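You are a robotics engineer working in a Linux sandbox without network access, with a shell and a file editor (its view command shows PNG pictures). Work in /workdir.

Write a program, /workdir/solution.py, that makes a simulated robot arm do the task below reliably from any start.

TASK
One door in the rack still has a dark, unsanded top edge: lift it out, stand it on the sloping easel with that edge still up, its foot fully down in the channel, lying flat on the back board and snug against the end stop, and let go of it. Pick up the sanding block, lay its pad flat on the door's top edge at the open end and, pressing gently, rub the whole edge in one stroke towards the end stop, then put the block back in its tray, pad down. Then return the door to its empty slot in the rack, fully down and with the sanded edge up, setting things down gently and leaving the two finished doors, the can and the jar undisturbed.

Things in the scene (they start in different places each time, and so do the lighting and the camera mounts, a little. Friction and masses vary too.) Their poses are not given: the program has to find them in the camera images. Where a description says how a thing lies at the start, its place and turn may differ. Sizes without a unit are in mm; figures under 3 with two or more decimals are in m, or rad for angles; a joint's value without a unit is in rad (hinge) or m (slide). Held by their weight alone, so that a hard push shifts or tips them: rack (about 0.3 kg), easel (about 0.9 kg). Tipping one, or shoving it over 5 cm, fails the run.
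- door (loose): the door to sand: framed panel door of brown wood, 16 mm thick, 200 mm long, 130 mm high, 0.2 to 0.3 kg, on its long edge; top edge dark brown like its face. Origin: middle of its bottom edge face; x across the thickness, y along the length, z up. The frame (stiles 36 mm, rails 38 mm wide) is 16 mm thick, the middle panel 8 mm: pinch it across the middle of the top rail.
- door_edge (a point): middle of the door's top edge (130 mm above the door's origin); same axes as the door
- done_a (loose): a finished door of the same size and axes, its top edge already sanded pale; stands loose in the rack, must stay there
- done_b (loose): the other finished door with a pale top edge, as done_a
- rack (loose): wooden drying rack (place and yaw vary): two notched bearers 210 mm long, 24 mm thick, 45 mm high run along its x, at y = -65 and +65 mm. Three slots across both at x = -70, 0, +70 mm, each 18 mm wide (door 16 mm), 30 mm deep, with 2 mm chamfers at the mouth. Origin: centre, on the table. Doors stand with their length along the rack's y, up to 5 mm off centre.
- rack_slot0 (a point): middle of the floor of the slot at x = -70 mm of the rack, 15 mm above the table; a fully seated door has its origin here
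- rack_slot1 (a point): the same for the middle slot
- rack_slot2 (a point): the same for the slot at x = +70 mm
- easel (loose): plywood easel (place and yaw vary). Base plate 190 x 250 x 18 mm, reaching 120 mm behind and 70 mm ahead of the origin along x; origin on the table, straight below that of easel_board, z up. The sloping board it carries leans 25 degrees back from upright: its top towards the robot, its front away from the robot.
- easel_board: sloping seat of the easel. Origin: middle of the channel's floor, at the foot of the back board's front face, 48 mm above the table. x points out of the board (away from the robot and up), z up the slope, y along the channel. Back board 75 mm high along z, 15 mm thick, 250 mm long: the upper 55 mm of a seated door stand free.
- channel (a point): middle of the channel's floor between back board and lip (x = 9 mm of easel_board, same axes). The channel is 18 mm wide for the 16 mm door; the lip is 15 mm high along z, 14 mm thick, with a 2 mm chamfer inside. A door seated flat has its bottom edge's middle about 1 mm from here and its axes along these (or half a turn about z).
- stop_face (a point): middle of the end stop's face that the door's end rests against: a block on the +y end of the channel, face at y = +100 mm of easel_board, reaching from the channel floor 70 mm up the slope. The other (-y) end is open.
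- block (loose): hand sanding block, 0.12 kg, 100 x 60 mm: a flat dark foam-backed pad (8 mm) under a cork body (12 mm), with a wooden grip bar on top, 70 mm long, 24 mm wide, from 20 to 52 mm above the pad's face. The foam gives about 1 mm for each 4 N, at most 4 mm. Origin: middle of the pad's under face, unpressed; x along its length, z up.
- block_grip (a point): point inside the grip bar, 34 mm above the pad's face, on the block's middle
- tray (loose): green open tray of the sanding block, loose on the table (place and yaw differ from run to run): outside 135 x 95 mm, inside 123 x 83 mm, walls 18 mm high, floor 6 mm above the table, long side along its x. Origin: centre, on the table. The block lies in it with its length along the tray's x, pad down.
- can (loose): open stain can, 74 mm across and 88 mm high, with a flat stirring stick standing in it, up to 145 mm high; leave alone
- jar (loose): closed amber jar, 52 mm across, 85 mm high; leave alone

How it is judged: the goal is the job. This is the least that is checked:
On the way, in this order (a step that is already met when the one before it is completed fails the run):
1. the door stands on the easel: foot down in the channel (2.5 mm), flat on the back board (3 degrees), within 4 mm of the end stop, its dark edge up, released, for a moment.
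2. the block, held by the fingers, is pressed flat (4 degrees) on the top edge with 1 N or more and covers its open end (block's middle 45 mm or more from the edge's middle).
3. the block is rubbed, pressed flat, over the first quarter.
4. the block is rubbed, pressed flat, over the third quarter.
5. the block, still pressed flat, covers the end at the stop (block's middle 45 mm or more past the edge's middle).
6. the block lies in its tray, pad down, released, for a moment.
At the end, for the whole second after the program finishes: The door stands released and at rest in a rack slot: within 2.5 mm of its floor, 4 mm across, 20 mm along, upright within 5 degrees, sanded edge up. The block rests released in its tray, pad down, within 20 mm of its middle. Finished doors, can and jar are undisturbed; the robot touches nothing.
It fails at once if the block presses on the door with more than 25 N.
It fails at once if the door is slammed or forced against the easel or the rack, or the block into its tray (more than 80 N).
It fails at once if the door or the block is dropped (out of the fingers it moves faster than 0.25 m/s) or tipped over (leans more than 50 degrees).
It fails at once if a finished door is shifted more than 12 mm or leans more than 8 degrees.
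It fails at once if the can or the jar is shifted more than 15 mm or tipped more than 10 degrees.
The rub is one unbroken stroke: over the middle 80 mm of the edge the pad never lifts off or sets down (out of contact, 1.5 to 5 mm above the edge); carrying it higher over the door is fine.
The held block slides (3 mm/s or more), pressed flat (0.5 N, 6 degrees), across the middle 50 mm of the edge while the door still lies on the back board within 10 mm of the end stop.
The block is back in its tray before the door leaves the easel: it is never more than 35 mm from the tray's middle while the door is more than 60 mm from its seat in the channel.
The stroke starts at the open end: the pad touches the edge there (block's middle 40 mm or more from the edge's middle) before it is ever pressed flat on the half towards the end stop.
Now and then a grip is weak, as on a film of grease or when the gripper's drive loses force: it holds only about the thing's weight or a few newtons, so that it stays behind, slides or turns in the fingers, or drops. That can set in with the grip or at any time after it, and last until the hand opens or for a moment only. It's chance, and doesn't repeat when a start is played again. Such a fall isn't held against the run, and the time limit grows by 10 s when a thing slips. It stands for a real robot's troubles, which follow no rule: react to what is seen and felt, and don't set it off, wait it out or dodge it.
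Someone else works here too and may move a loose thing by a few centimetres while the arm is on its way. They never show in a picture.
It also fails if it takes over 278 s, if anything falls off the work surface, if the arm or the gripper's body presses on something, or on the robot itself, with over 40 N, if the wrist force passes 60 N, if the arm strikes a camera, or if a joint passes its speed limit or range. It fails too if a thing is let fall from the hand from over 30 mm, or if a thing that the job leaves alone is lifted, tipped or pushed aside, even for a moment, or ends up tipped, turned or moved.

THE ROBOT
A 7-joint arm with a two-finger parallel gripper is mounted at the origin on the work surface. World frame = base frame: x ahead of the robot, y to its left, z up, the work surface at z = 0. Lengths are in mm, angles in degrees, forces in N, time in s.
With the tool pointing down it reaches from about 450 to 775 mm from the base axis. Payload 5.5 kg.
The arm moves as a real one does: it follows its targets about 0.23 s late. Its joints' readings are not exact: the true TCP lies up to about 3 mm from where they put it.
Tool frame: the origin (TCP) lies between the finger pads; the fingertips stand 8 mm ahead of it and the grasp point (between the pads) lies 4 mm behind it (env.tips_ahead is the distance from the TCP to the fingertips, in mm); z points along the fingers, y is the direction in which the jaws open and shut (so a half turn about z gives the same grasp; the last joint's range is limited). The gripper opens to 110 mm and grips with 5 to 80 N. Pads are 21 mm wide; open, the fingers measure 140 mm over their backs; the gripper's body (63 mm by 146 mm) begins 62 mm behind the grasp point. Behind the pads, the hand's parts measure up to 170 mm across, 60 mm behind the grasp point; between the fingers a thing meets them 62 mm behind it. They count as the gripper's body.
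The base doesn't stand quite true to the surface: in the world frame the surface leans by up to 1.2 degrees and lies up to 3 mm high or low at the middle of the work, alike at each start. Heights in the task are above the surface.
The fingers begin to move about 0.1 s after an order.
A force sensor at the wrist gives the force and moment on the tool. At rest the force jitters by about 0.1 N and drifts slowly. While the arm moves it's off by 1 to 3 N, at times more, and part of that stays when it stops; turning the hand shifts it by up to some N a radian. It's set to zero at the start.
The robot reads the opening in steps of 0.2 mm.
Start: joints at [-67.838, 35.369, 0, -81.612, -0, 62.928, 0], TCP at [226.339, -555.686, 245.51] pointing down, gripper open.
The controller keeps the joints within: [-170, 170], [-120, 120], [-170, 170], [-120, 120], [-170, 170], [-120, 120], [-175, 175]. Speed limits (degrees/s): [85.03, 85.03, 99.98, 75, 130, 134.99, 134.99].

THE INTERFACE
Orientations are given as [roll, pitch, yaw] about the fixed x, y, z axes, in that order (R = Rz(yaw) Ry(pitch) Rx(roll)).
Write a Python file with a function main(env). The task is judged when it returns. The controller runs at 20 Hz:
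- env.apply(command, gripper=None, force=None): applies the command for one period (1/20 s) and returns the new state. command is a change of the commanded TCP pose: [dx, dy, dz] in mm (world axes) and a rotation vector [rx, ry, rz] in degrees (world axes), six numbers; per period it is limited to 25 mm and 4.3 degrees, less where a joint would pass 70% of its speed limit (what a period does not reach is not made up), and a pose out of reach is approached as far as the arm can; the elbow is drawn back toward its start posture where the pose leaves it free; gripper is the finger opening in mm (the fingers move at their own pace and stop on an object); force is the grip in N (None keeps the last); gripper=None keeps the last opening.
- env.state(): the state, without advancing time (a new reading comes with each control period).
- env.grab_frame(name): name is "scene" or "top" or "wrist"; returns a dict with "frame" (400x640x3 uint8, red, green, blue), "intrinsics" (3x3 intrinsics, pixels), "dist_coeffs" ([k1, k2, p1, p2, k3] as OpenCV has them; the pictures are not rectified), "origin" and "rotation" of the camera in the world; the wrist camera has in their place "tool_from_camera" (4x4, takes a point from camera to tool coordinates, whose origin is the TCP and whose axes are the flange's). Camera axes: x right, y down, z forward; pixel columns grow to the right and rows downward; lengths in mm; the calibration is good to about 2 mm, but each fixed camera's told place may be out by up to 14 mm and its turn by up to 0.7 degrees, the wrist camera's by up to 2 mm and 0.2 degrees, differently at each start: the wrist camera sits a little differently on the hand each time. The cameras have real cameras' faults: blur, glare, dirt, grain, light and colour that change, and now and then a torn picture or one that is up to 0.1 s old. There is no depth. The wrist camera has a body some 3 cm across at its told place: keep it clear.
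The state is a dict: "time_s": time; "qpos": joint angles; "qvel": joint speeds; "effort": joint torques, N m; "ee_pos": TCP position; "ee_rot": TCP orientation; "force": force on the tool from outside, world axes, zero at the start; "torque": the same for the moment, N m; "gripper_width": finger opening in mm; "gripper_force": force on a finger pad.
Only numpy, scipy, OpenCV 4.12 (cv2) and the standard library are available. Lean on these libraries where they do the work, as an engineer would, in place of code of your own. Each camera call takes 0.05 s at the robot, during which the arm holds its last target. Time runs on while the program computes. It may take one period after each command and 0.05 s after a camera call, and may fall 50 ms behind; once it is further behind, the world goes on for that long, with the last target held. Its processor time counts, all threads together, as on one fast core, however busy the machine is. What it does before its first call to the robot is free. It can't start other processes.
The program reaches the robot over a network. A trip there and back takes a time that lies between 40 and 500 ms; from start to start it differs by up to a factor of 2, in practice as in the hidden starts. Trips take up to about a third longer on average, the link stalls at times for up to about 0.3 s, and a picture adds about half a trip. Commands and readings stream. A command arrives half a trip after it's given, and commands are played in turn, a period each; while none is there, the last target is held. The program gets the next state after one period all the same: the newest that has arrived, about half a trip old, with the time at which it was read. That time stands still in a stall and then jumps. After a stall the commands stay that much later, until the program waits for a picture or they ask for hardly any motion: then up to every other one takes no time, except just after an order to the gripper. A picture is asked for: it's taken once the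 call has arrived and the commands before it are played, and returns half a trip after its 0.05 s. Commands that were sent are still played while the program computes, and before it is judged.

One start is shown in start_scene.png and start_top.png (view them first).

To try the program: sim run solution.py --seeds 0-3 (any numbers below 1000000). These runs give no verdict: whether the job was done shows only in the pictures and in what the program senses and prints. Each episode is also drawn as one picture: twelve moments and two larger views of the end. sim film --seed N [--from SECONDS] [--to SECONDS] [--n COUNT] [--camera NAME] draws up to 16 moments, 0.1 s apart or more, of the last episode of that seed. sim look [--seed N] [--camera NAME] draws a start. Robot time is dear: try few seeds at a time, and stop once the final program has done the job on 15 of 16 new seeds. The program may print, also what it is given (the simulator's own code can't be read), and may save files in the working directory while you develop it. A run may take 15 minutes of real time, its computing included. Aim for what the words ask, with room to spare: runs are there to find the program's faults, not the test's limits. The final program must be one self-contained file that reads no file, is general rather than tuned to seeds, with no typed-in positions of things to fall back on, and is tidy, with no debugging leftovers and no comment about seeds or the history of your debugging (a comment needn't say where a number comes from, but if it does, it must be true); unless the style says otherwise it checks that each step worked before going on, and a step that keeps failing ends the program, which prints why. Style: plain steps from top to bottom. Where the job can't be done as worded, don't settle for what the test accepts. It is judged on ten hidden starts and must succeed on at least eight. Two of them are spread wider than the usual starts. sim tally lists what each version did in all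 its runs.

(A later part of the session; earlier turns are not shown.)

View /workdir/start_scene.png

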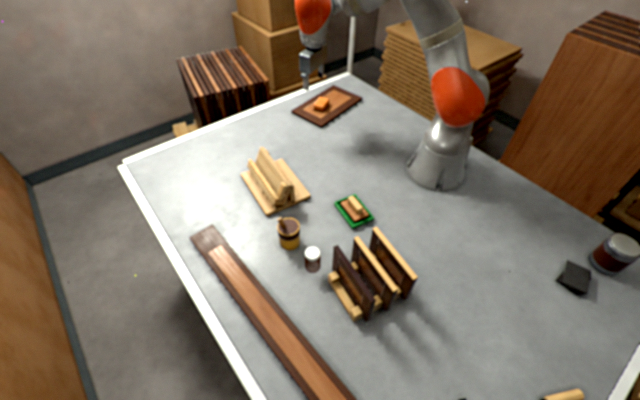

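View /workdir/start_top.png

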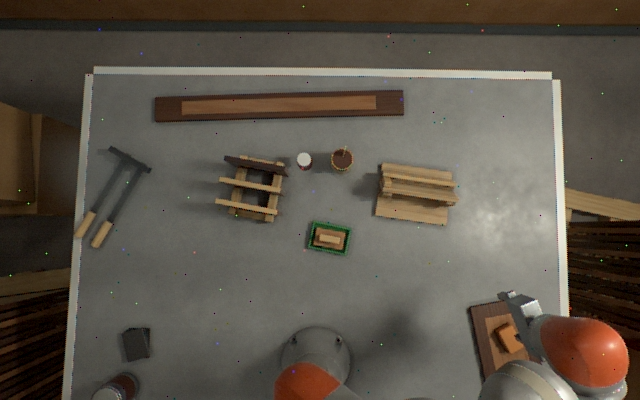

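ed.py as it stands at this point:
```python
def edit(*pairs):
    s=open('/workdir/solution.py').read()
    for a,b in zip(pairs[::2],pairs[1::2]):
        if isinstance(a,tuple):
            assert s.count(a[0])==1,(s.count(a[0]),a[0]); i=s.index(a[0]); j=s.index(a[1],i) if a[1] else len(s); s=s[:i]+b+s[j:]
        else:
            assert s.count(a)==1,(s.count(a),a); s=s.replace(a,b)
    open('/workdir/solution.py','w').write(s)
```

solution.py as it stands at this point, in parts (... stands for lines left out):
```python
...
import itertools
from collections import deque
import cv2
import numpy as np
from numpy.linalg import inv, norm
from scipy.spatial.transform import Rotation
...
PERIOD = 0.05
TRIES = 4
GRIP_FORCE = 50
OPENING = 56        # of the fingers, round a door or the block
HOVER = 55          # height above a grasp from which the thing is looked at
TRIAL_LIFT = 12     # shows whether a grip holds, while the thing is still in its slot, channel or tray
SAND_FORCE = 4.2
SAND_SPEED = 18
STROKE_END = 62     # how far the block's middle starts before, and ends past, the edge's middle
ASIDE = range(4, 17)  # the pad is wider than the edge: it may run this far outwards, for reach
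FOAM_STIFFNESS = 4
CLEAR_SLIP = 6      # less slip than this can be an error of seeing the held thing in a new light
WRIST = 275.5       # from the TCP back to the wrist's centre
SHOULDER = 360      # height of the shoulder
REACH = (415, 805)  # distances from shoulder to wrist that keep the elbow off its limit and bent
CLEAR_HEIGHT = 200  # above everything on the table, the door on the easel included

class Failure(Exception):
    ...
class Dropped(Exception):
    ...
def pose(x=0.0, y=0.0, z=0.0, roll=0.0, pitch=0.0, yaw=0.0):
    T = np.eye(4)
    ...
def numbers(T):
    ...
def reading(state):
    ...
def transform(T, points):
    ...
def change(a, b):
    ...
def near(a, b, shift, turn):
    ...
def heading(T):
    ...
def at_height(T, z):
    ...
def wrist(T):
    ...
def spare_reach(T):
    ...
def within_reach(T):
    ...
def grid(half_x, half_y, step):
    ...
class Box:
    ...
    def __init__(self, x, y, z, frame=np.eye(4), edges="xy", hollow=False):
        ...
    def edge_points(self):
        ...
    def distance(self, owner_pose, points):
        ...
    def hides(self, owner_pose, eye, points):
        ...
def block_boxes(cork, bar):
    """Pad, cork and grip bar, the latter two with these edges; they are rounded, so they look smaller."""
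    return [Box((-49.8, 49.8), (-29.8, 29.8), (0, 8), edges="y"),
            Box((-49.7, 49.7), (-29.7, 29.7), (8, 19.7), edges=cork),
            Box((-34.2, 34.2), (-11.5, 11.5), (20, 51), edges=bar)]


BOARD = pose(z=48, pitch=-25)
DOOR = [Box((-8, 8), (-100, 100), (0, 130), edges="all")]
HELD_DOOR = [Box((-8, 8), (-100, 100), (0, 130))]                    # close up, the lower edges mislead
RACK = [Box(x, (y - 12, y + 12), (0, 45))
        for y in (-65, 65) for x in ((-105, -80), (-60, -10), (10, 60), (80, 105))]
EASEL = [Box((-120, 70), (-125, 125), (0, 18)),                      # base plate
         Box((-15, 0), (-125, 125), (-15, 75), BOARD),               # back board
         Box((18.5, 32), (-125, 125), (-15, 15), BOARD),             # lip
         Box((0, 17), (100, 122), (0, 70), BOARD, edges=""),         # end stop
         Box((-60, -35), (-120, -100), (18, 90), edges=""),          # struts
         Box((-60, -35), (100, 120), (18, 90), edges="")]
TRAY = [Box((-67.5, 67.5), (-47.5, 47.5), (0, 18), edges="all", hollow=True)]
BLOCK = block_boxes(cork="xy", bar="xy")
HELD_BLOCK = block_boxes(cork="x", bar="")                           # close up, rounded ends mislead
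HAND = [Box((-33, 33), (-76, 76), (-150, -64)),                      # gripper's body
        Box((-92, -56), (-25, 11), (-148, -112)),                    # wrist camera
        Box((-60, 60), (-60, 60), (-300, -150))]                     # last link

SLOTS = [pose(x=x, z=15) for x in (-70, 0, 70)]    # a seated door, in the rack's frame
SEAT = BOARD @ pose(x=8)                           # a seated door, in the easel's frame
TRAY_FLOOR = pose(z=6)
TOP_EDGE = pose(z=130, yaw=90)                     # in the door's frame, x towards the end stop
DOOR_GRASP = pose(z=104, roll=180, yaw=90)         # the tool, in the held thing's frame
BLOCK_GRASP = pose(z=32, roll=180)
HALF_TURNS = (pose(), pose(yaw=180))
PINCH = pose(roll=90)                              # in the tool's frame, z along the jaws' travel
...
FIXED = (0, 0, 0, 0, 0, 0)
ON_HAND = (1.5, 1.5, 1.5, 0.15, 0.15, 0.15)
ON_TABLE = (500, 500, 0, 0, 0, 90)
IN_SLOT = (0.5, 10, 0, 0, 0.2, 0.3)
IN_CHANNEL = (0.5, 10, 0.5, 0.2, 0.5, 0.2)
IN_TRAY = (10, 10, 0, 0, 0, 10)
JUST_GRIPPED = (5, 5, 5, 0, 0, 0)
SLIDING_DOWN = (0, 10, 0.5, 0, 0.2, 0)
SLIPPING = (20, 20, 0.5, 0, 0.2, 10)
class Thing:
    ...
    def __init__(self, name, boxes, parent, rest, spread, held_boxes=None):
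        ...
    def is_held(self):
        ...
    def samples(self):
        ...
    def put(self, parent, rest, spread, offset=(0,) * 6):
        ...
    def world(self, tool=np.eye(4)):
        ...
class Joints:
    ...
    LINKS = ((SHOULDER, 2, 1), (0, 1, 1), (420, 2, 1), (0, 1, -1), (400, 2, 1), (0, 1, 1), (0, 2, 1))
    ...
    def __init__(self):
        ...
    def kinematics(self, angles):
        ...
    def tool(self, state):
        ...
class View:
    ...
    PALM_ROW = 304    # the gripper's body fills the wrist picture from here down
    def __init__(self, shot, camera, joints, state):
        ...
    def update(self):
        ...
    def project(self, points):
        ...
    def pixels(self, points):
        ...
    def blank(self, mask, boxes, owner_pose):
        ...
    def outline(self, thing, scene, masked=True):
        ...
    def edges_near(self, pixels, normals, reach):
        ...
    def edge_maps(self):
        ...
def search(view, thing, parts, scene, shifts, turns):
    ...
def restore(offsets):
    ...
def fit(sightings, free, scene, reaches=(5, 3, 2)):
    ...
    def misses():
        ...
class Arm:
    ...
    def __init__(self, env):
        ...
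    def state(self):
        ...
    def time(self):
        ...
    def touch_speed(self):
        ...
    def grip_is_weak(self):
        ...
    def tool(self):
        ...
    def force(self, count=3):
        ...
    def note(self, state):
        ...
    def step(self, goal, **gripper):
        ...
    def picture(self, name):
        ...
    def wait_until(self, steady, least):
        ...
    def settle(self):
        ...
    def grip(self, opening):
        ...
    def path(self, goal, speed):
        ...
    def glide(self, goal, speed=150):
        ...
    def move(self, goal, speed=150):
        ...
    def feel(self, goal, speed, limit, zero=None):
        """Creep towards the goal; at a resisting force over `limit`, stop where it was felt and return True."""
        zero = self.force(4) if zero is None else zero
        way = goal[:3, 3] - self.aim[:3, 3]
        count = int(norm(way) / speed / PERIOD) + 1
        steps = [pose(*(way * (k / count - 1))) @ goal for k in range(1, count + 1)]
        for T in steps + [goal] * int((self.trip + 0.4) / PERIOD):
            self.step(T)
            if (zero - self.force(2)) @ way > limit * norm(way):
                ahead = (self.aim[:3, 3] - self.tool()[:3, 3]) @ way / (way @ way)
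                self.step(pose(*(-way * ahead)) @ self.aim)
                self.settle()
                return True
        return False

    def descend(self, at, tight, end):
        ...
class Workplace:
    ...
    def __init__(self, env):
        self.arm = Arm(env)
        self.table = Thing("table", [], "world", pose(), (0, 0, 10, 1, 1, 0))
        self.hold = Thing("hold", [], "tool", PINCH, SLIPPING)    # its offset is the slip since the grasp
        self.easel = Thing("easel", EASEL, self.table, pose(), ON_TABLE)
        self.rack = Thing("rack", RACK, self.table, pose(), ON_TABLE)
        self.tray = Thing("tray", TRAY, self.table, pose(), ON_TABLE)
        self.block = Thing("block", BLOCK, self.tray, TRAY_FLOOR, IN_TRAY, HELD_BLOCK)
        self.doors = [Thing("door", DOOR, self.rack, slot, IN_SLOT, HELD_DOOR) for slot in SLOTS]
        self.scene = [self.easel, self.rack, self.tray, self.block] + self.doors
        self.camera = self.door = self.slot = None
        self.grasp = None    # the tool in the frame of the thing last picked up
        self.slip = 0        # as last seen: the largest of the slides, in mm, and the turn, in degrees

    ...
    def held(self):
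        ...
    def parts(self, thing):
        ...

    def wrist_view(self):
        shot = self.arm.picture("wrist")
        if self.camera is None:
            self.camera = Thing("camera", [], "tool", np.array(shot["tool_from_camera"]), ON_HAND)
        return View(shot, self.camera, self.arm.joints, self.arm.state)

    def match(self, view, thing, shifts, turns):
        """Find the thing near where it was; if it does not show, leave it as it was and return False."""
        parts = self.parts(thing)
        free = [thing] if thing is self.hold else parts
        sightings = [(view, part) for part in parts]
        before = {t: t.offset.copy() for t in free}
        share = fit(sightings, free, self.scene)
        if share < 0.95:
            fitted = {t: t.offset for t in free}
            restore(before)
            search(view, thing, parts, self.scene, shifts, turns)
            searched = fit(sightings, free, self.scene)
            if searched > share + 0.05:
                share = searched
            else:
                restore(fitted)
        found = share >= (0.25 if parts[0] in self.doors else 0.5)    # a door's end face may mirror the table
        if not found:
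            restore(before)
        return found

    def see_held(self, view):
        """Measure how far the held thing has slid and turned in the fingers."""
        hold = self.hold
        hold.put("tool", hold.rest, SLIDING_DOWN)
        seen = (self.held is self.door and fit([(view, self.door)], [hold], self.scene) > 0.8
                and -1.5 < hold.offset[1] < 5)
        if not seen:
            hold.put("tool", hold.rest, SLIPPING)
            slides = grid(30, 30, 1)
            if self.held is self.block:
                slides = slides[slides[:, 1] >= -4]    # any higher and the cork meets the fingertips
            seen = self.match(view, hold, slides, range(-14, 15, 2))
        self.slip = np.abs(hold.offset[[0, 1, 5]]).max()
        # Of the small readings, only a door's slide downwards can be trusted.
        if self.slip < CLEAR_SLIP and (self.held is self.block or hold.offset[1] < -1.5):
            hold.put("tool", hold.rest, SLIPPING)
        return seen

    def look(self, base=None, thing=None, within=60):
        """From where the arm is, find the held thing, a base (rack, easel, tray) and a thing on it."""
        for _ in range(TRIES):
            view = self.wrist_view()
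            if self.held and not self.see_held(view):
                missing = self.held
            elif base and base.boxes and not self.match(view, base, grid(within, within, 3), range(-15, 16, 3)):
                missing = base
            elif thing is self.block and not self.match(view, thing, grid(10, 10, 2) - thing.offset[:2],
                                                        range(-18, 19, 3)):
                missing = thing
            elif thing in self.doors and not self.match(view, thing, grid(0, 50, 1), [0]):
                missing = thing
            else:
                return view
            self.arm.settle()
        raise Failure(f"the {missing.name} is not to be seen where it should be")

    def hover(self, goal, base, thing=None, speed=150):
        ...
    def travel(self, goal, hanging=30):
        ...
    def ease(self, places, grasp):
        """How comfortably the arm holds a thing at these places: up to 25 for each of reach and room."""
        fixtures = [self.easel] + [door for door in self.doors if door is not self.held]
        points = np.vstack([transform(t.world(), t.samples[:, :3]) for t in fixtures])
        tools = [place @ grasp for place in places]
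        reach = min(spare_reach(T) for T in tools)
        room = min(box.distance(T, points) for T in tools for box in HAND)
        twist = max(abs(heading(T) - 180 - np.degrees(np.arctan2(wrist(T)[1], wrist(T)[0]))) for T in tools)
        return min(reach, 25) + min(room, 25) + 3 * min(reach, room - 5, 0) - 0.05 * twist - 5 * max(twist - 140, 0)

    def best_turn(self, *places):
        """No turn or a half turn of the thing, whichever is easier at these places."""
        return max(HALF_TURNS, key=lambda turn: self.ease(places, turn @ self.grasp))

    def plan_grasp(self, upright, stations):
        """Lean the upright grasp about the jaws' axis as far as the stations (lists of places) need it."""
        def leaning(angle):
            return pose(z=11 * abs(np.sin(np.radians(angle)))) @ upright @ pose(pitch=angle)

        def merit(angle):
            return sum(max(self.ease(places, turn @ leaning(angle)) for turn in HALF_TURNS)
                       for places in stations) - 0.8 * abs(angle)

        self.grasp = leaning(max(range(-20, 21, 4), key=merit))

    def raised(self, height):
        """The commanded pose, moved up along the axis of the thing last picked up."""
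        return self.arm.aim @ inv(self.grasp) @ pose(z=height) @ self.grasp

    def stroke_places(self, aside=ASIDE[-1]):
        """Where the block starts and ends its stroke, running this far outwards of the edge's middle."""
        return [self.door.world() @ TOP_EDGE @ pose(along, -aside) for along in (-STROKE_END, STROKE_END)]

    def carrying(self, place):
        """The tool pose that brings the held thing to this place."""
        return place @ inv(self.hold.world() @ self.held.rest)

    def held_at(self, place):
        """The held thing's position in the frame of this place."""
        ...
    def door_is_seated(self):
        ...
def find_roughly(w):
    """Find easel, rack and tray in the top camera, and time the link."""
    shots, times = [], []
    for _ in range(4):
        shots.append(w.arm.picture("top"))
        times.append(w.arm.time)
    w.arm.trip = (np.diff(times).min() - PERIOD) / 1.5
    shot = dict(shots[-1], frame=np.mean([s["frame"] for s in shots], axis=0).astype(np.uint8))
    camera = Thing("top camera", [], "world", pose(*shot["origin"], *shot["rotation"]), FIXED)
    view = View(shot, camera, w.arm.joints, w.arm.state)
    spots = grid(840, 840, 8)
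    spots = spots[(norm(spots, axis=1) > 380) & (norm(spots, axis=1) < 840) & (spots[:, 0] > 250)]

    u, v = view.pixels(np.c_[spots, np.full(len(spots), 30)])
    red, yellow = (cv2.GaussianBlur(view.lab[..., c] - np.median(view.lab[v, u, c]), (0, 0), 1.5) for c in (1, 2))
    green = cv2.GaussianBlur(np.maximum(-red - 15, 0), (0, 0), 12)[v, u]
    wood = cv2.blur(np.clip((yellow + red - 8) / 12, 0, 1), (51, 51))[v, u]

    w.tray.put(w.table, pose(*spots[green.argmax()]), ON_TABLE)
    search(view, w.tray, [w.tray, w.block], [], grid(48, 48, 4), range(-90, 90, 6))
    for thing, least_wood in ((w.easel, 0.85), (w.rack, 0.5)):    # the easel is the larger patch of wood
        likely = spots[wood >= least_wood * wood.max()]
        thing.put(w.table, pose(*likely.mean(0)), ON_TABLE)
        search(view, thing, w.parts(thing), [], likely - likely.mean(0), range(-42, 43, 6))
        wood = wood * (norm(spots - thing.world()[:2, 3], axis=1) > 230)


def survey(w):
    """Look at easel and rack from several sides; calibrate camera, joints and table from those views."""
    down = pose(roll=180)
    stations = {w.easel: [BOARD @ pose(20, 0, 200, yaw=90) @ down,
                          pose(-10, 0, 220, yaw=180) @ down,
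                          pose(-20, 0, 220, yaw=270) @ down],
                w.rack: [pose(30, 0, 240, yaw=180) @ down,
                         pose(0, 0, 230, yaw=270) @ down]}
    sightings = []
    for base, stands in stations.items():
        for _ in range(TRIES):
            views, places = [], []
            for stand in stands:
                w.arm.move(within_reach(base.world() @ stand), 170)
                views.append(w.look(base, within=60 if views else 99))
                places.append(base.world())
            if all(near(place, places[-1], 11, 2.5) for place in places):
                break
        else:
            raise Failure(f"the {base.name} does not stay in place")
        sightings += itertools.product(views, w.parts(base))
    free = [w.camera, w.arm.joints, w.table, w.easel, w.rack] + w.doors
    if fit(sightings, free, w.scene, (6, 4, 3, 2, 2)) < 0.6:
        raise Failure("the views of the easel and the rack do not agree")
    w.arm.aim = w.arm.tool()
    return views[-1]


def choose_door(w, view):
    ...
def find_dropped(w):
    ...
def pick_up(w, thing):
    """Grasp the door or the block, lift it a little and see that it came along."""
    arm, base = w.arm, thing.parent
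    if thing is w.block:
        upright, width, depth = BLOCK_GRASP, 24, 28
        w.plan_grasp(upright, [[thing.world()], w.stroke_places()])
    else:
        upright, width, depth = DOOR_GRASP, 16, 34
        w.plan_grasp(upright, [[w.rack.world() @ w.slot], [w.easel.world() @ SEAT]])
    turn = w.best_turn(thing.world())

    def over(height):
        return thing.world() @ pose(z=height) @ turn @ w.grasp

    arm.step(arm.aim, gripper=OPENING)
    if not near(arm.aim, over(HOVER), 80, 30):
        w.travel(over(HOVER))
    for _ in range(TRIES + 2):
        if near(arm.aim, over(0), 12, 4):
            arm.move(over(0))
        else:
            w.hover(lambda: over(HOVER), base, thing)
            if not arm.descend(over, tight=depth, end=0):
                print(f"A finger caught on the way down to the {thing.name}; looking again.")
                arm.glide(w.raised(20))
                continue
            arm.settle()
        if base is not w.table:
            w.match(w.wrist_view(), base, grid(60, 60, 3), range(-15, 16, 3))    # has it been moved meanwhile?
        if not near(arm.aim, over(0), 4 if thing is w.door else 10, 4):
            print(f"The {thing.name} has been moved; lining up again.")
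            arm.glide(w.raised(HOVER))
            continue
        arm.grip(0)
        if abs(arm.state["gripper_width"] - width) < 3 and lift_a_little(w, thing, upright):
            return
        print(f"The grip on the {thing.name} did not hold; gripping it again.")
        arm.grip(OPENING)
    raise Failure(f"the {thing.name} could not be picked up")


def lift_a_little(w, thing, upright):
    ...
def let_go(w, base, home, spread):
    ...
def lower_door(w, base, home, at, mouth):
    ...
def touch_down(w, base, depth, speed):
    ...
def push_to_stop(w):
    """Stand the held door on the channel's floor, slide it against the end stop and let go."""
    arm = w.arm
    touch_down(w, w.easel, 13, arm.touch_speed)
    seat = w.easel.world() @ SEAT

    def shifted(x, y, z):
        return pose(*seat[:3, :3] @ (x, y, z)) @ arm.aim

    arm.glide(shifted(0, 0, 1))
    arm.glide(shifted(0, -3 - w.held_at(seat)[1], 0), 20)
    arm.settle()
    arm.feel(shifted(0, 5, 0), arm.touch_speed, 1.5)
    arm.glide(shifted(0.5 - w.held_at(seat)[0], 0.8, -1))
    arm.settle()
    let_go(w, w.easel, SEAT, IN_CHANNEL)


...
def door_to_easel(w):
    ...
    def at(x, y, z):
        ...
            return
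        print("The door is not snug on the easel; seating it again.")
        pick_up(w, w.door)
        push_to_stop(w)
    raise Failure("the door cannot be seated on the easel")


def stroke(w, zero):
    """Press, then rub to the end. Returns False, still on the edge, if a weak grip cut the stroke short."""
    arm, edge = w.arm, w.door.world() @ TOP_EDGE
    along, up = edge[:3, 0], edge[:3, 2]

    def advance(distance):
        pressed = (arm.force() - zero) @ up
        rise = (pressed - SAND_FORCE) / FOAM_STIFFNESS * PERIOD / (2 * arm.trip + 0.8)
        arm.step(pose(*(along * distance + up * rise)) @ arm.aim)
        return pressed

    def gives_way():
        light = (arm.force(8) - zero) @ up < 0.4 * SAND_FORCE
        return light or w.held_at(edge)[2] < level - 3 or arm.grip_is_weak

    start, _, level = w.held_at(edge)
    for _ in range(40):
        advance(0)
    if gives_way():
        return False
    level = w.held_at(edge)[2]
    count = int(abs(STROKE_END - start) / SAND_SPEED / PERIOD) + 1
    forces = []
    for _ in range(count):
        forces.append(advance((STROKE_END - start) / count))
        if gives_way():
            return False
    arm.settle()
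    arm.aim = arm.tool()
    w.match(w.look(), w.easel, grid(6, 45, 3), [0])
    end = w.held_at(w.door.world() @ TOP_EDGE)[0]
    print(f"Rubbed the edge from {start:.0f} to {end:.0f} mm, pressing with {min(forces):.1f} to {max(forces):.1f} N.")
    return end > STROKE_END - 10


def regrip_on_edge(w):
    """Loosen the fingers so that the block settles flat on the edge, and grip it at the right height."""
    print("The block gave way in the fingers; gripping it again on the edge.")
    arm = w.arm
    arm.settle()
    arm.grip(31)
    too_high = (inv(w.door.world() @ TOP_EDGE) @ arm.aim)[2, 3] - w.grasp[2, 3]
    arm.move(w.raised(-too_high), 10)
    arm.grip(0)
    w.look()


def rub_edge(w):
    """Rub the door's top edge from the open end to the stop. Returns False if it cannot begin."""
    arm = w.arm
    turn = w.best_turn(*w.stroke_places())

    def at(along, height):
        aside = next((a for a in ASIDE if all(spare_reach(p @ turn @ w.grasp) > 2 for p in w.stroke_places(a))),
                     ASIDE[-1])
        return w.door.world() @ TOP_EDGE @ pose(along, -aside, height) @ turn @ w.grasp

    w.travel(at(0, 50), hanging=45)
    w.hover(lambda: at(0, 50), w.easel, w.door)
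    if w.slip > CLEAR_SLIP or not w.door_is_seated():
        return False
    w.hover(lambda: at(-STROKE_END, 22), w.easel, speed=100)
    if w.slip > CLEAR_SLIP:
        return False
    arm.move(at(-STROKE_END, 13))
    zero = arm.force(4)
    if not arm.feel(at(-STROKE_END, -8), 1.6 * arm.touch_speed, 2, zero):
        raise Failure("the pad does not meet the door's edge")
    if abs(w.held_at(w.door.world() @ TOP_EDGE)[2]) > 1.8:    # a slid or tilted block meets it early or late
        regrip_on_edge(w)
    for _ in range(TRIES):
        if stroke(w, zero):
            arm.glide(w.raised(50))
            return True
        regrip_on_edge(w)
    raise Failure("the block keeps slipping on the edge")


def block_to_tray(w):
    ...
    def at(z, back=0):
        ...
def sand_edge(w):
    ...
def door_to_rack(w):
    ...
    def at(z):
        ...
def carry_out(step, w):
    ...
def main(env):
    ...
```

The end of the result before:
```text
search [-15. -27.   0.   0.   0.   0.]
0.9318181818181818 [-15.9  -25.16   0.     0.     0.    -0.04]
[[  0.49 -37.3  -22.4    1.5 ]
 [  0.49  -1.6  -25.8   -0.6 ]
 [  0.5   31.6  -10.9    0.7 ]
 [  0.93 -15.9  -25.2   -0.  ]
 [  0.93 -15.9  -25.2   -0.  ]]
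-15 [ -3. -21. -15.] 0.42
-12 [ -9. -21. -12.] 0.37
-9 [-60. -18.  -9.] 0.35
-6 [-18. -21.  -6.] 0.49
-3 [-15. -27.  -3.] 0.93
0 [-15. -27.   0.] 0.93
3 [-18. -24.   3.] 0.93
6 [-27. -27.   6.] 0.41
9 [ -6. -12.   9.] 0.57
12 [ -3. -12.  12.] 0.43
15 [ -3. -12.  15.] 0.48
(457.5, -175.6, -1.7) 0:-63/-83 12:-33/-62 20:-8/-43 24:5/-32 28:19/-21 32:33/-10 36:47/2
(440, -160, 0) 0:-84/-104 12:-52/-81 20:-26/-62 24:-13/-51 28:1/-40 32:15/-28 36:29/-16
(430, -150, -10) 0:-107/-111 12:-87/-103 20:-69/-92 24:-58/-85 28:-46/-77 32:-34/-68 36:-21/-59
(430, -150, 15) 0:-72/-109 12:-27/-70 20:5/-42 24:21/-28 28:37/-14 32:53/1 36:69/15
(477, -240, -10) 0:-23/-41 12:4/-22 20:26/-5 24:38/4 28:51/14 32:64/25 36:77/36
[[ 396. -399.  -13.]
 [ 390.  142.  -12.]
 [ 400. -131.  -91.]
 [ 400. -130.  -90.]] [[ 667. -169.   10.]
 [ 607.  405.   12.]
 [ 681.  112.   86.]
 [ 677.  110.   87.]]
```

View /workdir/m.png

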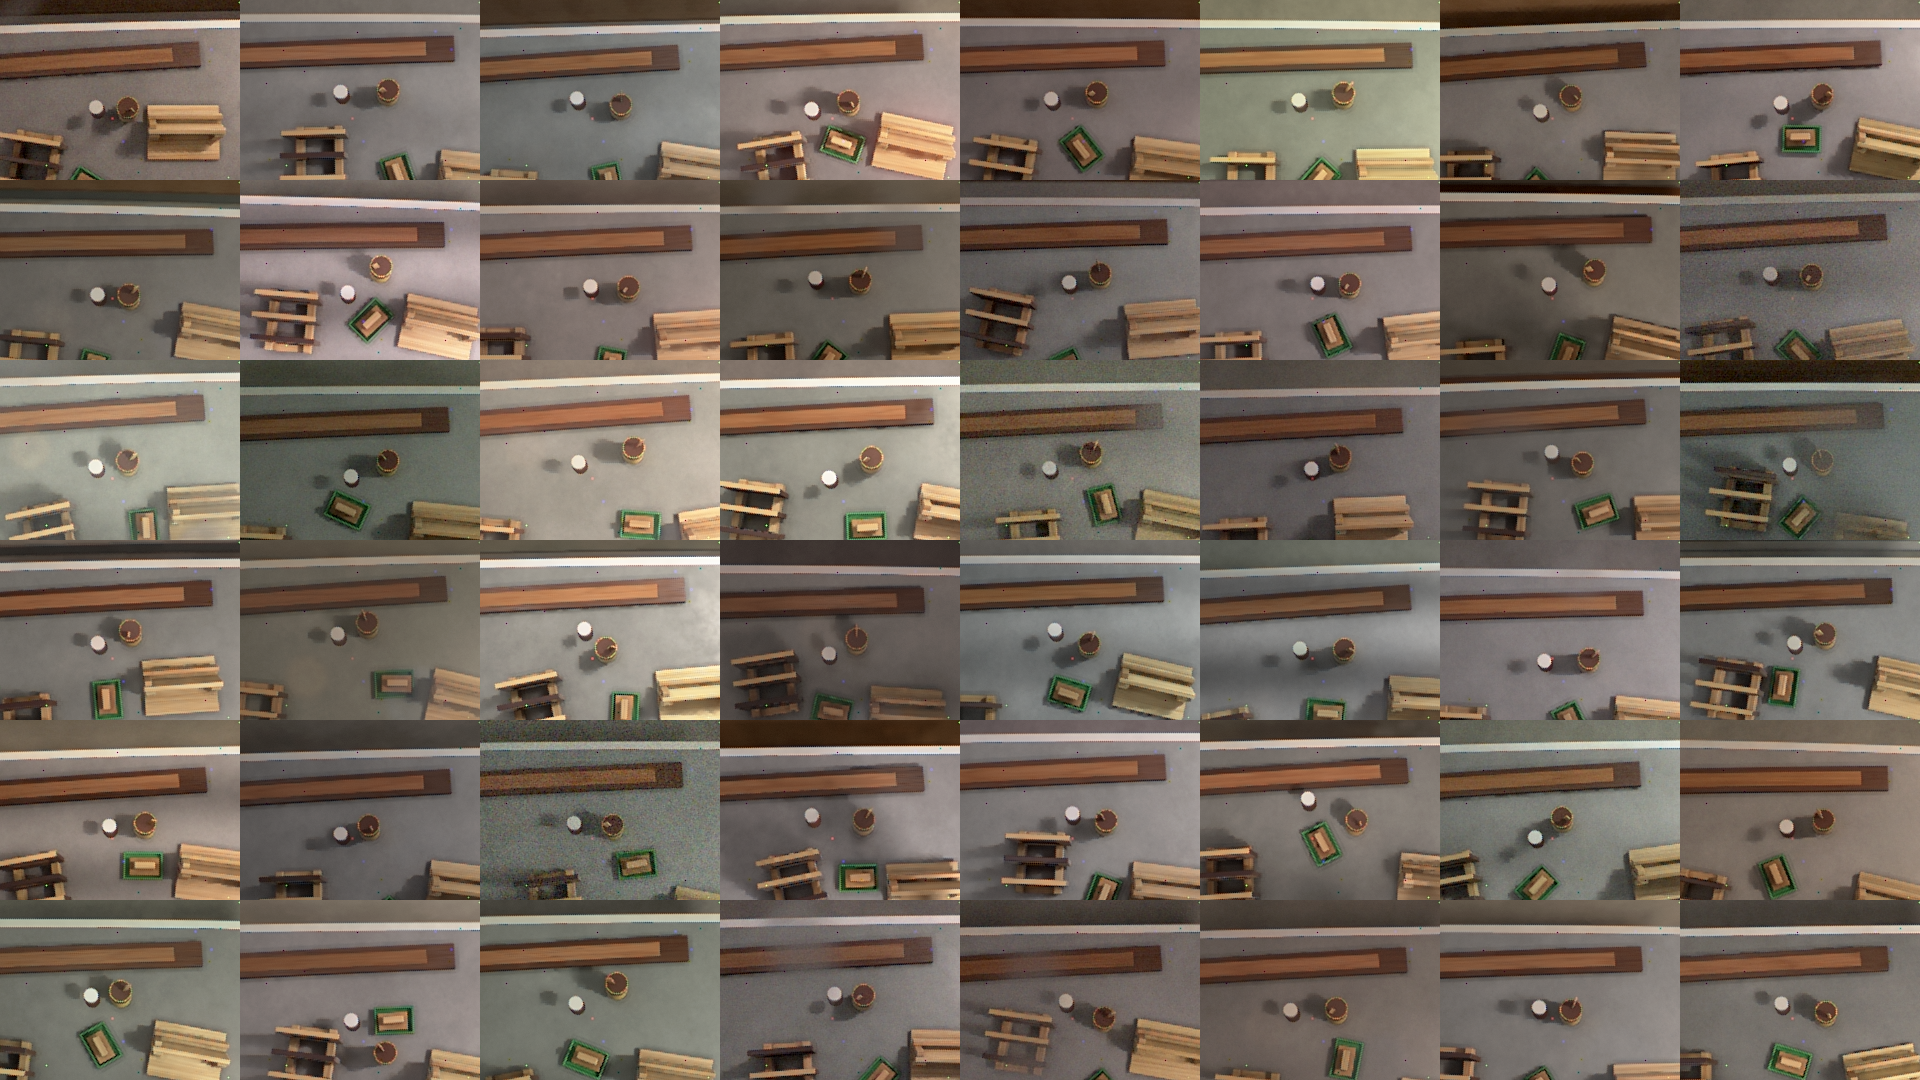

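```bash
cd /workdir && python - <<'E'
from solution import *
for e in [(457.5,-175.6,-1.7),(440,-160,0),(477,-240,-10),(470,-170,-14),(400,-330,-10)]:
    E=pose(e[0],e[1],7,yaw=e[2]); print(e)
    for a in (20,24,28):
        L=pose(z=11*abs(np.sin(np.radians(a))))@BLOCK_GRASP@pose(pitch=a); out=[]
        for aside,sk,end in [(16,0,62),(14,10,62),(9,20,62),(4,30,62),(4,45,72),(4,60,75),(16,90,75)]:
            b=max(min(spare_reach(E@SEAT@TOP_EDGE@pose(x,-aside,yaw=s*sk)@t@L) for x in(-end,end)) for t in HALF_TURNS for s in (1,-1))
            out.append(f'({aside},{sk}):{b:.0f}')
        print('  ',a,*out)
E
cat t8.py | head -20
```

```text
(457.5, -175.6, -1.7)
   20 (16,0):-43 (14,10):-31 (9,20):-24 (4,30):-18 (4,45):-11 (4,60):-6 (16,90):5
   24 (16,0):-32 (14,10):-19 (9,20):-9 (4,30):-3 (4,45):6 (4,60):13 (16,90):23
   28 (16,0):-21 (14,10):-6 (9,20):5 (4,30):13 (4,45):23 (4,60):30 (16,90):41
(440, -160, 0)
   20 (16,0):-62 (14,10):-51 (9,20):-43 (4,30):-38 (4,45):-32 (4,60):-26 (16,90):-16
   24 (16,0):-51 (14,10):-38 (9,20):-29 (4,30):-22 (4,45):-15 (4,60):-8 (16,90):2
   28 (16,0):-40 (14,10):-25 (9,20):-14 (4,30):-6 (4,45):2 (4,60):10 (16,90):20
(477, -240, -10)
   20 (16,0):-5 (14,10):7 (9,20):14 (4,30):20 (4,45):29 (4,60):36 (16,90):50
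   24 (16,0):4 (14,10):18 (9,20):28 (4,30):36 (4,45):46 (4,60):55 (16,90):68
   28 (16,0):14 (14,10):30 (9,20):42 (4,30):51 (4,45):63 (4,60):72 (16,90):86
(470, -170, -14)
   20 (16,0):-54 (14,10):-41 (9,20):-31 (4,30):-23 (4,45):-6 (4,60):11 (16,90):30
   24 (16,0):-48 (14,10):-32 (9,20):-20 (4,30):-10 (4,45):8 (4,60):27 (16,90):48
   28 (16,0):-42 (14,10):-23 (9,20):-9 (4,30):3 (4,45):23 (4,60):41 (16,90):67
(400, -330, -10)
   20 (16,0):6 (14,10):15 (9,20):21 (4,30):24 (4,45):24 (4,60):25 (16,90):24
   24 (16,0):19 (14,10):30 (9,20):37 (4,30):41 (4,45):42 (4,60):43 (16,90):41
   28 (16,0):32 (14,10):45 (9,20):53 (4,30):58 (4,45):60 (4,60):61 (16,90):58
from dbg import *
D=load(8); f=dict(D['shots'][0][1]); st=D['shots'][0][2]
F=[load(k)['shots'][0][1] for k in range(8,16)]
f['origin']=np.mean([x['origin'] for x in F],0); f['rotation']=np.mean([np.array(x['rotation'])%360 if 0 else x['rotation'] for x in F],0); print([x['rotation'].round(1) for x in F],np.std([x['origin'] for x in F],0))
class Env:
    def state(s): return st
    def grab_frame(s,n): return f
out=[]
def d(T): return norm((T@pose(z=-275.5))[:3,3]-(0,0,360))
for s in range(100,148):
    f['frame']=np.ascontiguousarray(cv2.imread(f'L/{s}.png')[...,::-1]); w=Workplace(Env()); find_roughly(w)
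    E=w.easel.world()@SEAT
    print(s,*[numbers(t.world())[[0,1,5]].round() for t in (w.easel,w.rack,w.tray)],'stroke %.0f seat %.0f slot %.0f tray %.0f'%(d(E@TOP_EDGE@pose(60)@BLOCK_GRASP),d(E@DOOR_GRASP),d(w.doors[0].world()@DOOR_GRASP),d(w.block.world()@BLOCK_GRASP)))
    v=View(f,Thing('c',[],'world',pose(*f['origin'],*f['rotation']),FIXED),w.arm.joints,st); im=f['frame'][...,::-1].copy()
    for t in w.scene:
        for p in v.outline(t,w.scene)[1][::3]: im[int(p[1]+.5),int(p[0]+.5)]=(255,0,0)
    out.append(im[110:290,150:480])
cv2.imwrite('m.png',tile(out,6))
```

```bash
cd /workdir && python - <<'E'
from ed import edit
edit(
('STROKE_END = 62','FOAM_STIFFNESS'),'''# Ways to run the pad over the whole edge, the plainest first; the later ones ease the arm's reach.
# Each is: how far outwards the block runs, its skew, and how far from the edge's middle it starts and ends.
STROKES = [(4, 0, 62), (10, 0, 62), (16, 0, 62), (14, 10, 62), (9, 20, 62), (4, 30, 62), (4, 45, 72)]
''',
'''BOARD = pose(z=48, pitch=-25)
''','''def round_boxes(radius, height):
    """The wall of a cylinder, as twelve staves."""
    return [Box((radius - 0.5, radius), (-radius / 4, radius / 4), (0, height), pose(yaw=a), edges="y")
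            for a in range(0, 360, 30)]


BOARD = pose(z=48, pitch=-25)
''',
'''HAND = [Box(''','''CAN, JAR = round_boxes(37, 88), round_boxes(26, 85)
STICK_HEIGHT = 145
HAND = [Box(''',
'''        self.camera = self.door = self.slot = None
''','''        self.camera = self.door = self.slot = None
        self.keep_off = np.zeros((0, 3))    # points on the can, the jar and wherever the stick may end
''',
'''    def match(self, view, thing, shifts, turns):
        """Find the thing near where it was; if it does not show, leave it as it was and return False."""
''','''    def match(self, view, thing, shifts, turns, least=0.5):
        """Find the thing near where it was; if too little of it shows, leave it as it was and return False."""
''',
'(0.25 if parts[0] in self.doors else 0.5)','(0.25 if parts[0] in self.doors else least)',
'''    def see_held(self, view):
''','''    def find_base(self, view, base, within=60):
        """Find rack, easel or tray, searching again in finer steps if the first match is poor."""
        return (base is self.table
                or self.match(view, base, grid(within, within, 3), range(-15, 16, 3), least=0.7)
                or self.match(view, base, grid(within, within, 1.5), np.arange(-9, 10, 1.5)))

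    def see_held(self, view):
''',
'''base and base.boxes and not self.match(view, base, grid(within, within, 3), range(-15, 16, 3)):''',
'''base and not self.find_base(view, base, within):''',
'''        if base is not w.table:
            w.match(w.wrist_view(), base, grid(60, 60, 3), range(-15, 16, 3))    # has it been moved meanwhile?
''','''        w.find_base(w.wrist_view(), base)    # has it been moved meanwhile?
''',
'''        zero = self.force(4) if zero is None else zero
''','''        if spare_reach(goal) < -1:
            raise Failure(f"the place {goal[:3, 3].round()} is out of the arm's reach")
        zero = self.force(4) if zero is None else zero
''',
'''[transform(t.world(), t.samples[:, :3]) for t in fixtures])''','''[transform(t.world(), t.samples[:, :3]) for t in fixtures] + [self.keep_off])''',
('    def plan_grasp(','        def leaning'),'''    def plan_grasp(self, upright, *stations):
        """Lean the upright grasp about the jaws' axis as far as the stations need it.

        A station is a list of choices, the preferred first; a choice is a list of places.
        """
''',
'''            return sum(max(self.ease(places, turn @ leaning(angle)) for turn in HALF_TURNS)
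                       for places in stations) - 0.8 * abs(angle)

        self.grasp = leaning(max(range(-20, 21, 4), key=merit))
''','''            return sum(max(self.ease(places, turn @ leaning(angle)) - 8 * rank
                           for rank, places in enumerate(choices) for turn in HALF_TURNS)
                       for choices in stations) - 0.8 * abs(angle)

        self.grasp = leaning(max(range(-28, 29, 4), key=merit))
''',
('    def stroke_places(','    def carrying'),'''    def stroke_places(self, aside, skew, end):
        """Where the block starts and ends its stroke."""
        return [self.door.world() @ TOP_EDGE @ pose(along, -aside, yaw=skew) for along in (-end, end)]

''',
'''"""Find easel, rack and tray in the top camera, and time the link."""''','''"""Find easel, rack, tray, can and jar in the top camera, and time the link."""''',
'''        wood = wood * (norm(spots - thing.world()[:2, 3], axis=1) > 230)
''','''        wood = wood * (norm(spots - thing.world()[:2, 3], axis=1) > 230)

    around = grid(300, 300, 3)    # farther from the tray, can and jar are not in the hand's way
    for boxes, top in ((CAN, STICK_HEIGHT), (JAR, 0)):
        thing = Thing("vessel", boxes, w.table, pose(*w.tray.world()[:2, 3]), ON_TABLE)
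        search(view, thing, [thing], [], around, [0])
        rim = transform(thing.world(), thing.samples[::6, :3])
        w.keep_off = np.vstack([w.keep_off, rim, np.maximum(rim, (-np.inf, -np.inf, top))])
''',
'''[[thing.world()], w.stroke_places()])''','''[[thing.world()]], [w.stroke_places(*way) for way in STROKES[2:]])''',
'''[[w.rack.world() @ w.slot], [w.easel.world() @ SEAT]])''','''[[w.rack.world() @ w.slot]], [[w.easel.world() @ SEAT]])''',
'''    arm.glide(shifted(0.5 - w.held_at(seat)[0], 0.8, -1))
    arm.settle()
''','''    arm.glide(shifted(0.5 - w.held_at(seat)[0], 0.8, 0))
    arm.settle()
    arm.feel(shifted(0, 0, -1), arm.touch_speed, 2.5)
''',
'def stroke(w, zero):','def stroke(w, zero, end):',
'abs(STROKE_END - start)','abs(end - start)','(STROKE_END - start) / count','(end - start) / count',
('    end = w.held_at(w.door','\n\ndef regrip'),'''    reached = w.held_at(w.door.world() @ TOP_EDGE)[0]
    print(f"Rubbed the edge from {start:.0f} to {reached:.0f} mm with {min(forces):.1f} to {max(forces):.1f} N.")
    return reached > end - 10
''',
('    turn = w.best_turn(*w.stroke_places())','    w.travel(at(0, 50)'),'''    turn = w.best_turn(*w.stroke_places(*STROKES[2]))

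    def way():
        for choice in STROKES:
            if all(spare_reach(place @ turn @ w.grasp) > 2 for place in w.stroke_places(*choice)):
                return choice
        raise Failure("the door's edge is out of the arm's reach")

    def at(along, height):
        """The tool's pose; `along` is 0 at the edge's middle and -1 where the stroke starts."""
        aside, skew, end = way()
        return w.door.world() @ TOP_EDGE @ pose(along * end, -aside, height, yaw=skew) @ turn @ w.grasp

''',
'at(-STROKE_END, 22)','at(-1, 22)','at(-STROKE_END, 13)','at(-1, 13)','at(-STROKE_END, -8)','at(-1, -8)',
'''    for _ in range(TRIES):
        if stroke(w, zero):''','''    end = way()[2]
    for _ in range(TRIES):
        if stroke(w, zero, end):''')
E
grep -n "STROKE_END\|ASIDE" solution.py; grep -n -B3 -A8 "^STROKES" solution.py; grep -n -A40 "^def stroke" solution.py | tail -14; grep -n -A8 "def plan_grasp" solution.py
cat > t22.py <<'E'
exec(open('t8.py').read().split("out=[]")[0])
R=pickle.load(open('d/lay.pkl','rb')); out=[]
for s in range(100,148):
    f['frame']=np.ascontiguousarray(cv2.imread(f'L/{s}.png')[...,::-1]); w=Workplace(Env()); t0=time.time(); find_roughly(w); t0=time.time()-t0
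    v=View(f,Thing('c',[],'world',pose(*f['origin'],*f['rotation']),FIXED),w.arm.joints,st); im=f['frame'][...,::-1].copy()
    for j,p in enumerate(v.project(w.keep_off)):
        if j<24 or 48<=j<72: im[int(p[1]+.5),int(p[0]+.5)]=(255,0,0) if j<48 else (0,0,255)
    out.append(im[70:250,210:430])
    w.door,w.slot=w.doors[1],SLOTS[1]
    w.plan_grasp(DOOR_GRASP,[[w.rack.world()@w.slot]],[[w.easel.world()@SEAT]]); dl=numbers(inv(DOOR_GRASP)@w.grasp)[4]
    w.door.put(w.easel,SEAT,IN_CHANNEL); o=[]
    for ko in (w.keep_off,np.zeros((0,3))):
        K=w.keep_off; w.keep_off=ko; t1=time.time()
        w.plan_grasp(BLOCK_GRASP,[[w.block.world()]],[w.stroke_places(*y) for y in STROKES[2:]]); t1=time.time()-t1
        T=w.block.world()@w.best_turn(w.block.world())@w.grasp; turn=w.best_turn(*w.stroke_places(*STROKES[2]))
        way=next((c for c in STROKES if all(spare_reach(p@turn@w.grasp)>2 for p in w.stroke_places(*c))),None)
        o.append(f'lean {numbers(inv(BLOCK_GRASP)@w.grasp)[4]:3.0f} h{heading(T):4.0f} room {min(b.distance(T,K) for b in HAND):4.0f} {way}'); w.keep_off=K
    print(s,f'{t0:.1f} {t1:.2f} door {dl:3.0f} |',' | '.join(o))
cv2.imwrite('m.png',tile(out,8))
E
python t22.py | tail -48
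```

View /workdir/m.png

```text
24-SAND_SPEED = 18
25-# Ways to run the pad over the whole edge, the plainest first; the later ones ease the arm's reach.
26-# Each is: how far outwards the block runs, its skew, and how far from the edge's middle it starts and ends.
27:STROKES = [(4, 0, 62), (10, 0, 62), (16, 0, 62), (14, 10, 62), (9, 20, 62), (4, 30, 62), (4, 45, 72)]
28-FOAM_STIFFNESS = 4
29-CLEAR_SLIP = 6      # less slip than this can be an error of seeing the held thing in a new light
30-WRIST = 275.5       # from the TCP back to the wrist's centre
31-SHOULDER = 360      # height of the shoulder
32-REACH = (415, 805)  # distances from shoulder to wrist that keep the elbow off its limit and bent
33-CLEAR_HEIGHT = 200  # above everything on the table, the door on the easel included
34-
35-
985-    arm.settle()
986-    arm.aim = arm.tool()
987-    w.match(w.look(), w.easel, grid(6, 45, 3), [0])
988-    reached = w.held_at(w.door.world() @ TOP_EDGE)[0]
989-    print(f"Rubbed the edge from {start:.0f} to {reached:.0f} mm with {min(forces):.1f} to {max(forces):.1f} N.")
990-    return reached > end - 10
991-
992-
993-def regrip_on_edge(w):
994-    """Loosen the fingers so that the block settles flat on the edge, and grip it at the right height."""
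995-    print("The block gave way in the fingers; gripping it again on the edge.")
996-    arm = w.arm
997-    arm.settle()
998-    arm.grip(31)
678:    def plan_grasp(self, upright, *stations):
679-        """Lean the upright grasp about the jaws' axis as far as the stations need it.
680-
681-        A station is a list of choices, the preferred first; a choice is a list of places.
682-        """
683-        def leaning(angle):
684-            return pose(z=11 * abs(np.sin(np.radians(angle)))) @ upright @ pose(pitch=angle)
685-
686-        def merit(angle):
100 1.9 0.40 door   0 | lean  24 h 240 room    3 (4, 0, 62) | lean   0 h 240 room  -32 (4, 0, 62)
101 1.0 0.40 door   0 | lean   0 h 198 room  165 (4, 0, 62) | lean   0 h 198 room  165 (4, 0, 62)
102 1.0 0.45 door   0 | lean   0 h 192 room  123 (4, 0, 62) | lean   0 h 192 room  123 (4, 0, 62)
103 1.0 0.39 door   0 | lean   0 h 252 room   24 (4, 0, 62) | lean   0 h 252 room   24 (4, 0, 62)
104 0.9 0.40 door   0 | lean   0 h 216 room   72 (4, 0, 62) | lean   0 h 216 room   72 (4, 0, 62)
105 1.0 0.37 door   0 | lean  16 h 138 room  148 (4, 0, 62) | lean  16 h 138 room  148 (4, 0, 62)
106 1.0 0.44 door   0 | lean  12 h 222 room  -30 (4, 0, 62) | lean   0 h 222 room  -33 (4, 0, 62)
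107 1.2 0.47 door   0 | lean   0 h 270 room   28 (4, 0, 62) | lean   0 h 270 room   28 (4, 0, 62)
108 0.9 0.37 door   0 | lean   0 h 168 room  154 (4, 0, 62) | lean   0 h 168 room  154 (4, 0, 62)
109 1.0 0.40 door   0 | lean   0 h 138 room   22 (4, 0, 62) | lean   0 h 138 room   22 (4, 0, 62)
110 1.1 0.40 door   0 | lean   0 h 168 room  143 (4, 0, 62) | lean   0 h 168 room  143 (4, 0, 62)
111 0.9 0.29 door   0 | lean   0 h 144 room  161 (4, 0, 62) | lean   0 h 144 room  161 (4, 0, 62)
112 1.0 0.45 door   0 | lean  12 h 204 room  -29 (4, 0, 62) | lean   0 h 204 room  -31 (4, 0, 62)
113 1.1 0.36 door   0 | lean   0 h 204 room   63 (4, 0, 62) | lean   0 h 204 room   63 (4, 0, 62)
114 0.9 0.44 door   0 | lean   0 h 162 room  155 (4, 0, 62) | lean   0 h 162 room  155 (4, 0, 62)
115 0.9 0.24 door   0 | lean   8 h 228 room  130 (4, 0, 62) | lean   8 h 228 room  130 (4, 0, 62)
116 0.7 0.33 door   0 | lean   0 h 186 room  103 (4, 0, 62) | lean   0 h 186 room  103 (4, 0, 62)
117 0.8 0.24 door   0 | lean   0 h 246 room   17 (4, 0, 62) | lean   0 h 246 room   17 (4, 0, 62)
118 0.6 0.33 door   0 | lean   0 h  84 room  139 (4, 0, 62) | lean   0 h  84 room  139 (4, 0, 62)
119 0.8 0.36 door   0 | lean   0 h  90 room  104 (4, 0, 62) | lean   0 h  90 room  104 (4, 0, 62)
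120 1.0 0.45 door   0 | lean   0 h 198 room  122 (4, 0, 62) | lean   0 h 198 room  122 (4, 0, 62)
121 1.3 0.40 door   4 | lean  16 h 126 room  -32 (4, 0, 62) | lean  16 h 126 room  -32 (4, 0, 62)
122 0.8 0.44 door   0 | lean   0 h 108 room   51 (4, 0, 62) | lean   0 h 108 room   51 (4, 0, 62)
123 2.0 0.47 door  16 | lean  28 h 138 room   50 (4, 0, 62) | lean  28 h 138 room   50 (4, 0, 62)
124 1.0 0.37 door   0 | lean   0 h 186 room   93 (4, 0, 62) | lean   0 h 186 room   93 (4, 0, 62)
125 0.7 0.28 door   0 | lean   0 h  90 room  103 (4, 0, 62) | lean   0 h  90 room  103 (4, 0, 62)
126 0.9 0.33 door   0 | lean   0 h 174 room   84 (4, 0, 62) | lean   0 h 174 room   84 (4, 0, 62)
127 0.8 0.36 door  12 | lean -20 h 258 room   89 (4, 0, 62) | lean -20 h 258 room   89 (4, 0, 62)
128 0.7 0.30 door   0 | lean   0 h 252 room   59 (4, 0, 62) | lean   0 h 252 room   59 (4, 0, 62)
129 0.7 0.27 door   0 | lean   0 h  90 room  105 (4, 0, 62) | lean   0 h  90 room  105 (4, 0, 62)
130 0.9 0.34 door   0 | lean  16 h 204 room   73 (4, 0, 62) | lean  16 h 204 room   73 (4, 0, 62)
131 1.0 0.40 door   0 | lean -12 h 174 room  100 (4, 0, 62) | lean -12 h 174 room  100 (4, 0, 62)
132 1.0 0.49 door   0 | lean   0 h  90 room   25 (4, 0, 62) | lean   0 h  90 room   25 (4, 0, 62)
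133 1.8 0.46 door   0 | lean   4 h 228 room  180 (4, 0, 62) | lean   4 h 228 room  180 (4, 0, 62)
134 1.0 0.44 door   0 | lean  12 h  96 room   47 (4, 0, 62) | lean  12 h  96 room   47 (4, 0, 62)
135 1.0 0.42 door   0 | lean   0 h  90 room   79 (4, 0, 62) | lean   0 h  90 room   79 (4, 0, 62)
136 1.0 0.38 door   0 | lean   4 h 162 room  114 (4, 0, 62) | lean   4 h 162 room  114 (4, 0, 62)
137 0.9 0.48 door   0 | lean   0 h 210 room   22 (4, 0, 62) | lean   0 h 210 room   22 (4, 0, 62)
138 1.9 0.35 door   0 | lean   0 h 138 room   64 (4, 0, 62) | lean   0 h 138 room   64 (4, 0, 62)
139 1.6 0.38 door   4 | lean  16 h 198 room   55 (4, 0, 62) | lean  16 h 198 room   55 (4, 0, 62)
140 1.4 0.27 door   0 | lean   0 h 210 room   80 (4, 0, 62) | lean   0 h 210 room   80 (4, 0, 62)
141 0.6 0.43 door   0 | lean  28 h  90 room   23 (4, 0, 62) | lean   0 h  90 room    4 (4, 0, 62)
142 1.3 0.31 door  12 | lean  24 h 252 room   67 (4, 0, 62) | lean  24 h 252 room   67 (4, 0, 62)
143 0.8 0.34 door   0 | lean   0 h 138 room  168 (4, 0, 62) | lean   0 h 138 room  168 (4, 0, 62)
144 1.0 0.45 door   0 | lean   0 h 132 room  123 (4, 0, 62) | lean   0 h 132 room  123 (4, 0, 62)
145 1.1 0.44 door   0 | lean  12 h 168 room   34 (4, 0, 62) | lean  12 h 168 room   34 (4, 0, 62)
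146 1.0 0.43 door   0 | lean  12 h 210 room  150 (4, 0, 62) | lean  12 h 210 room  150 (4, 0, 62)
147 1.0 0.37 door   0 | lean   4 h 252 room   81 (4, 0, 62) | lean   4 h 252 room   81 (4, 0, 62)
```

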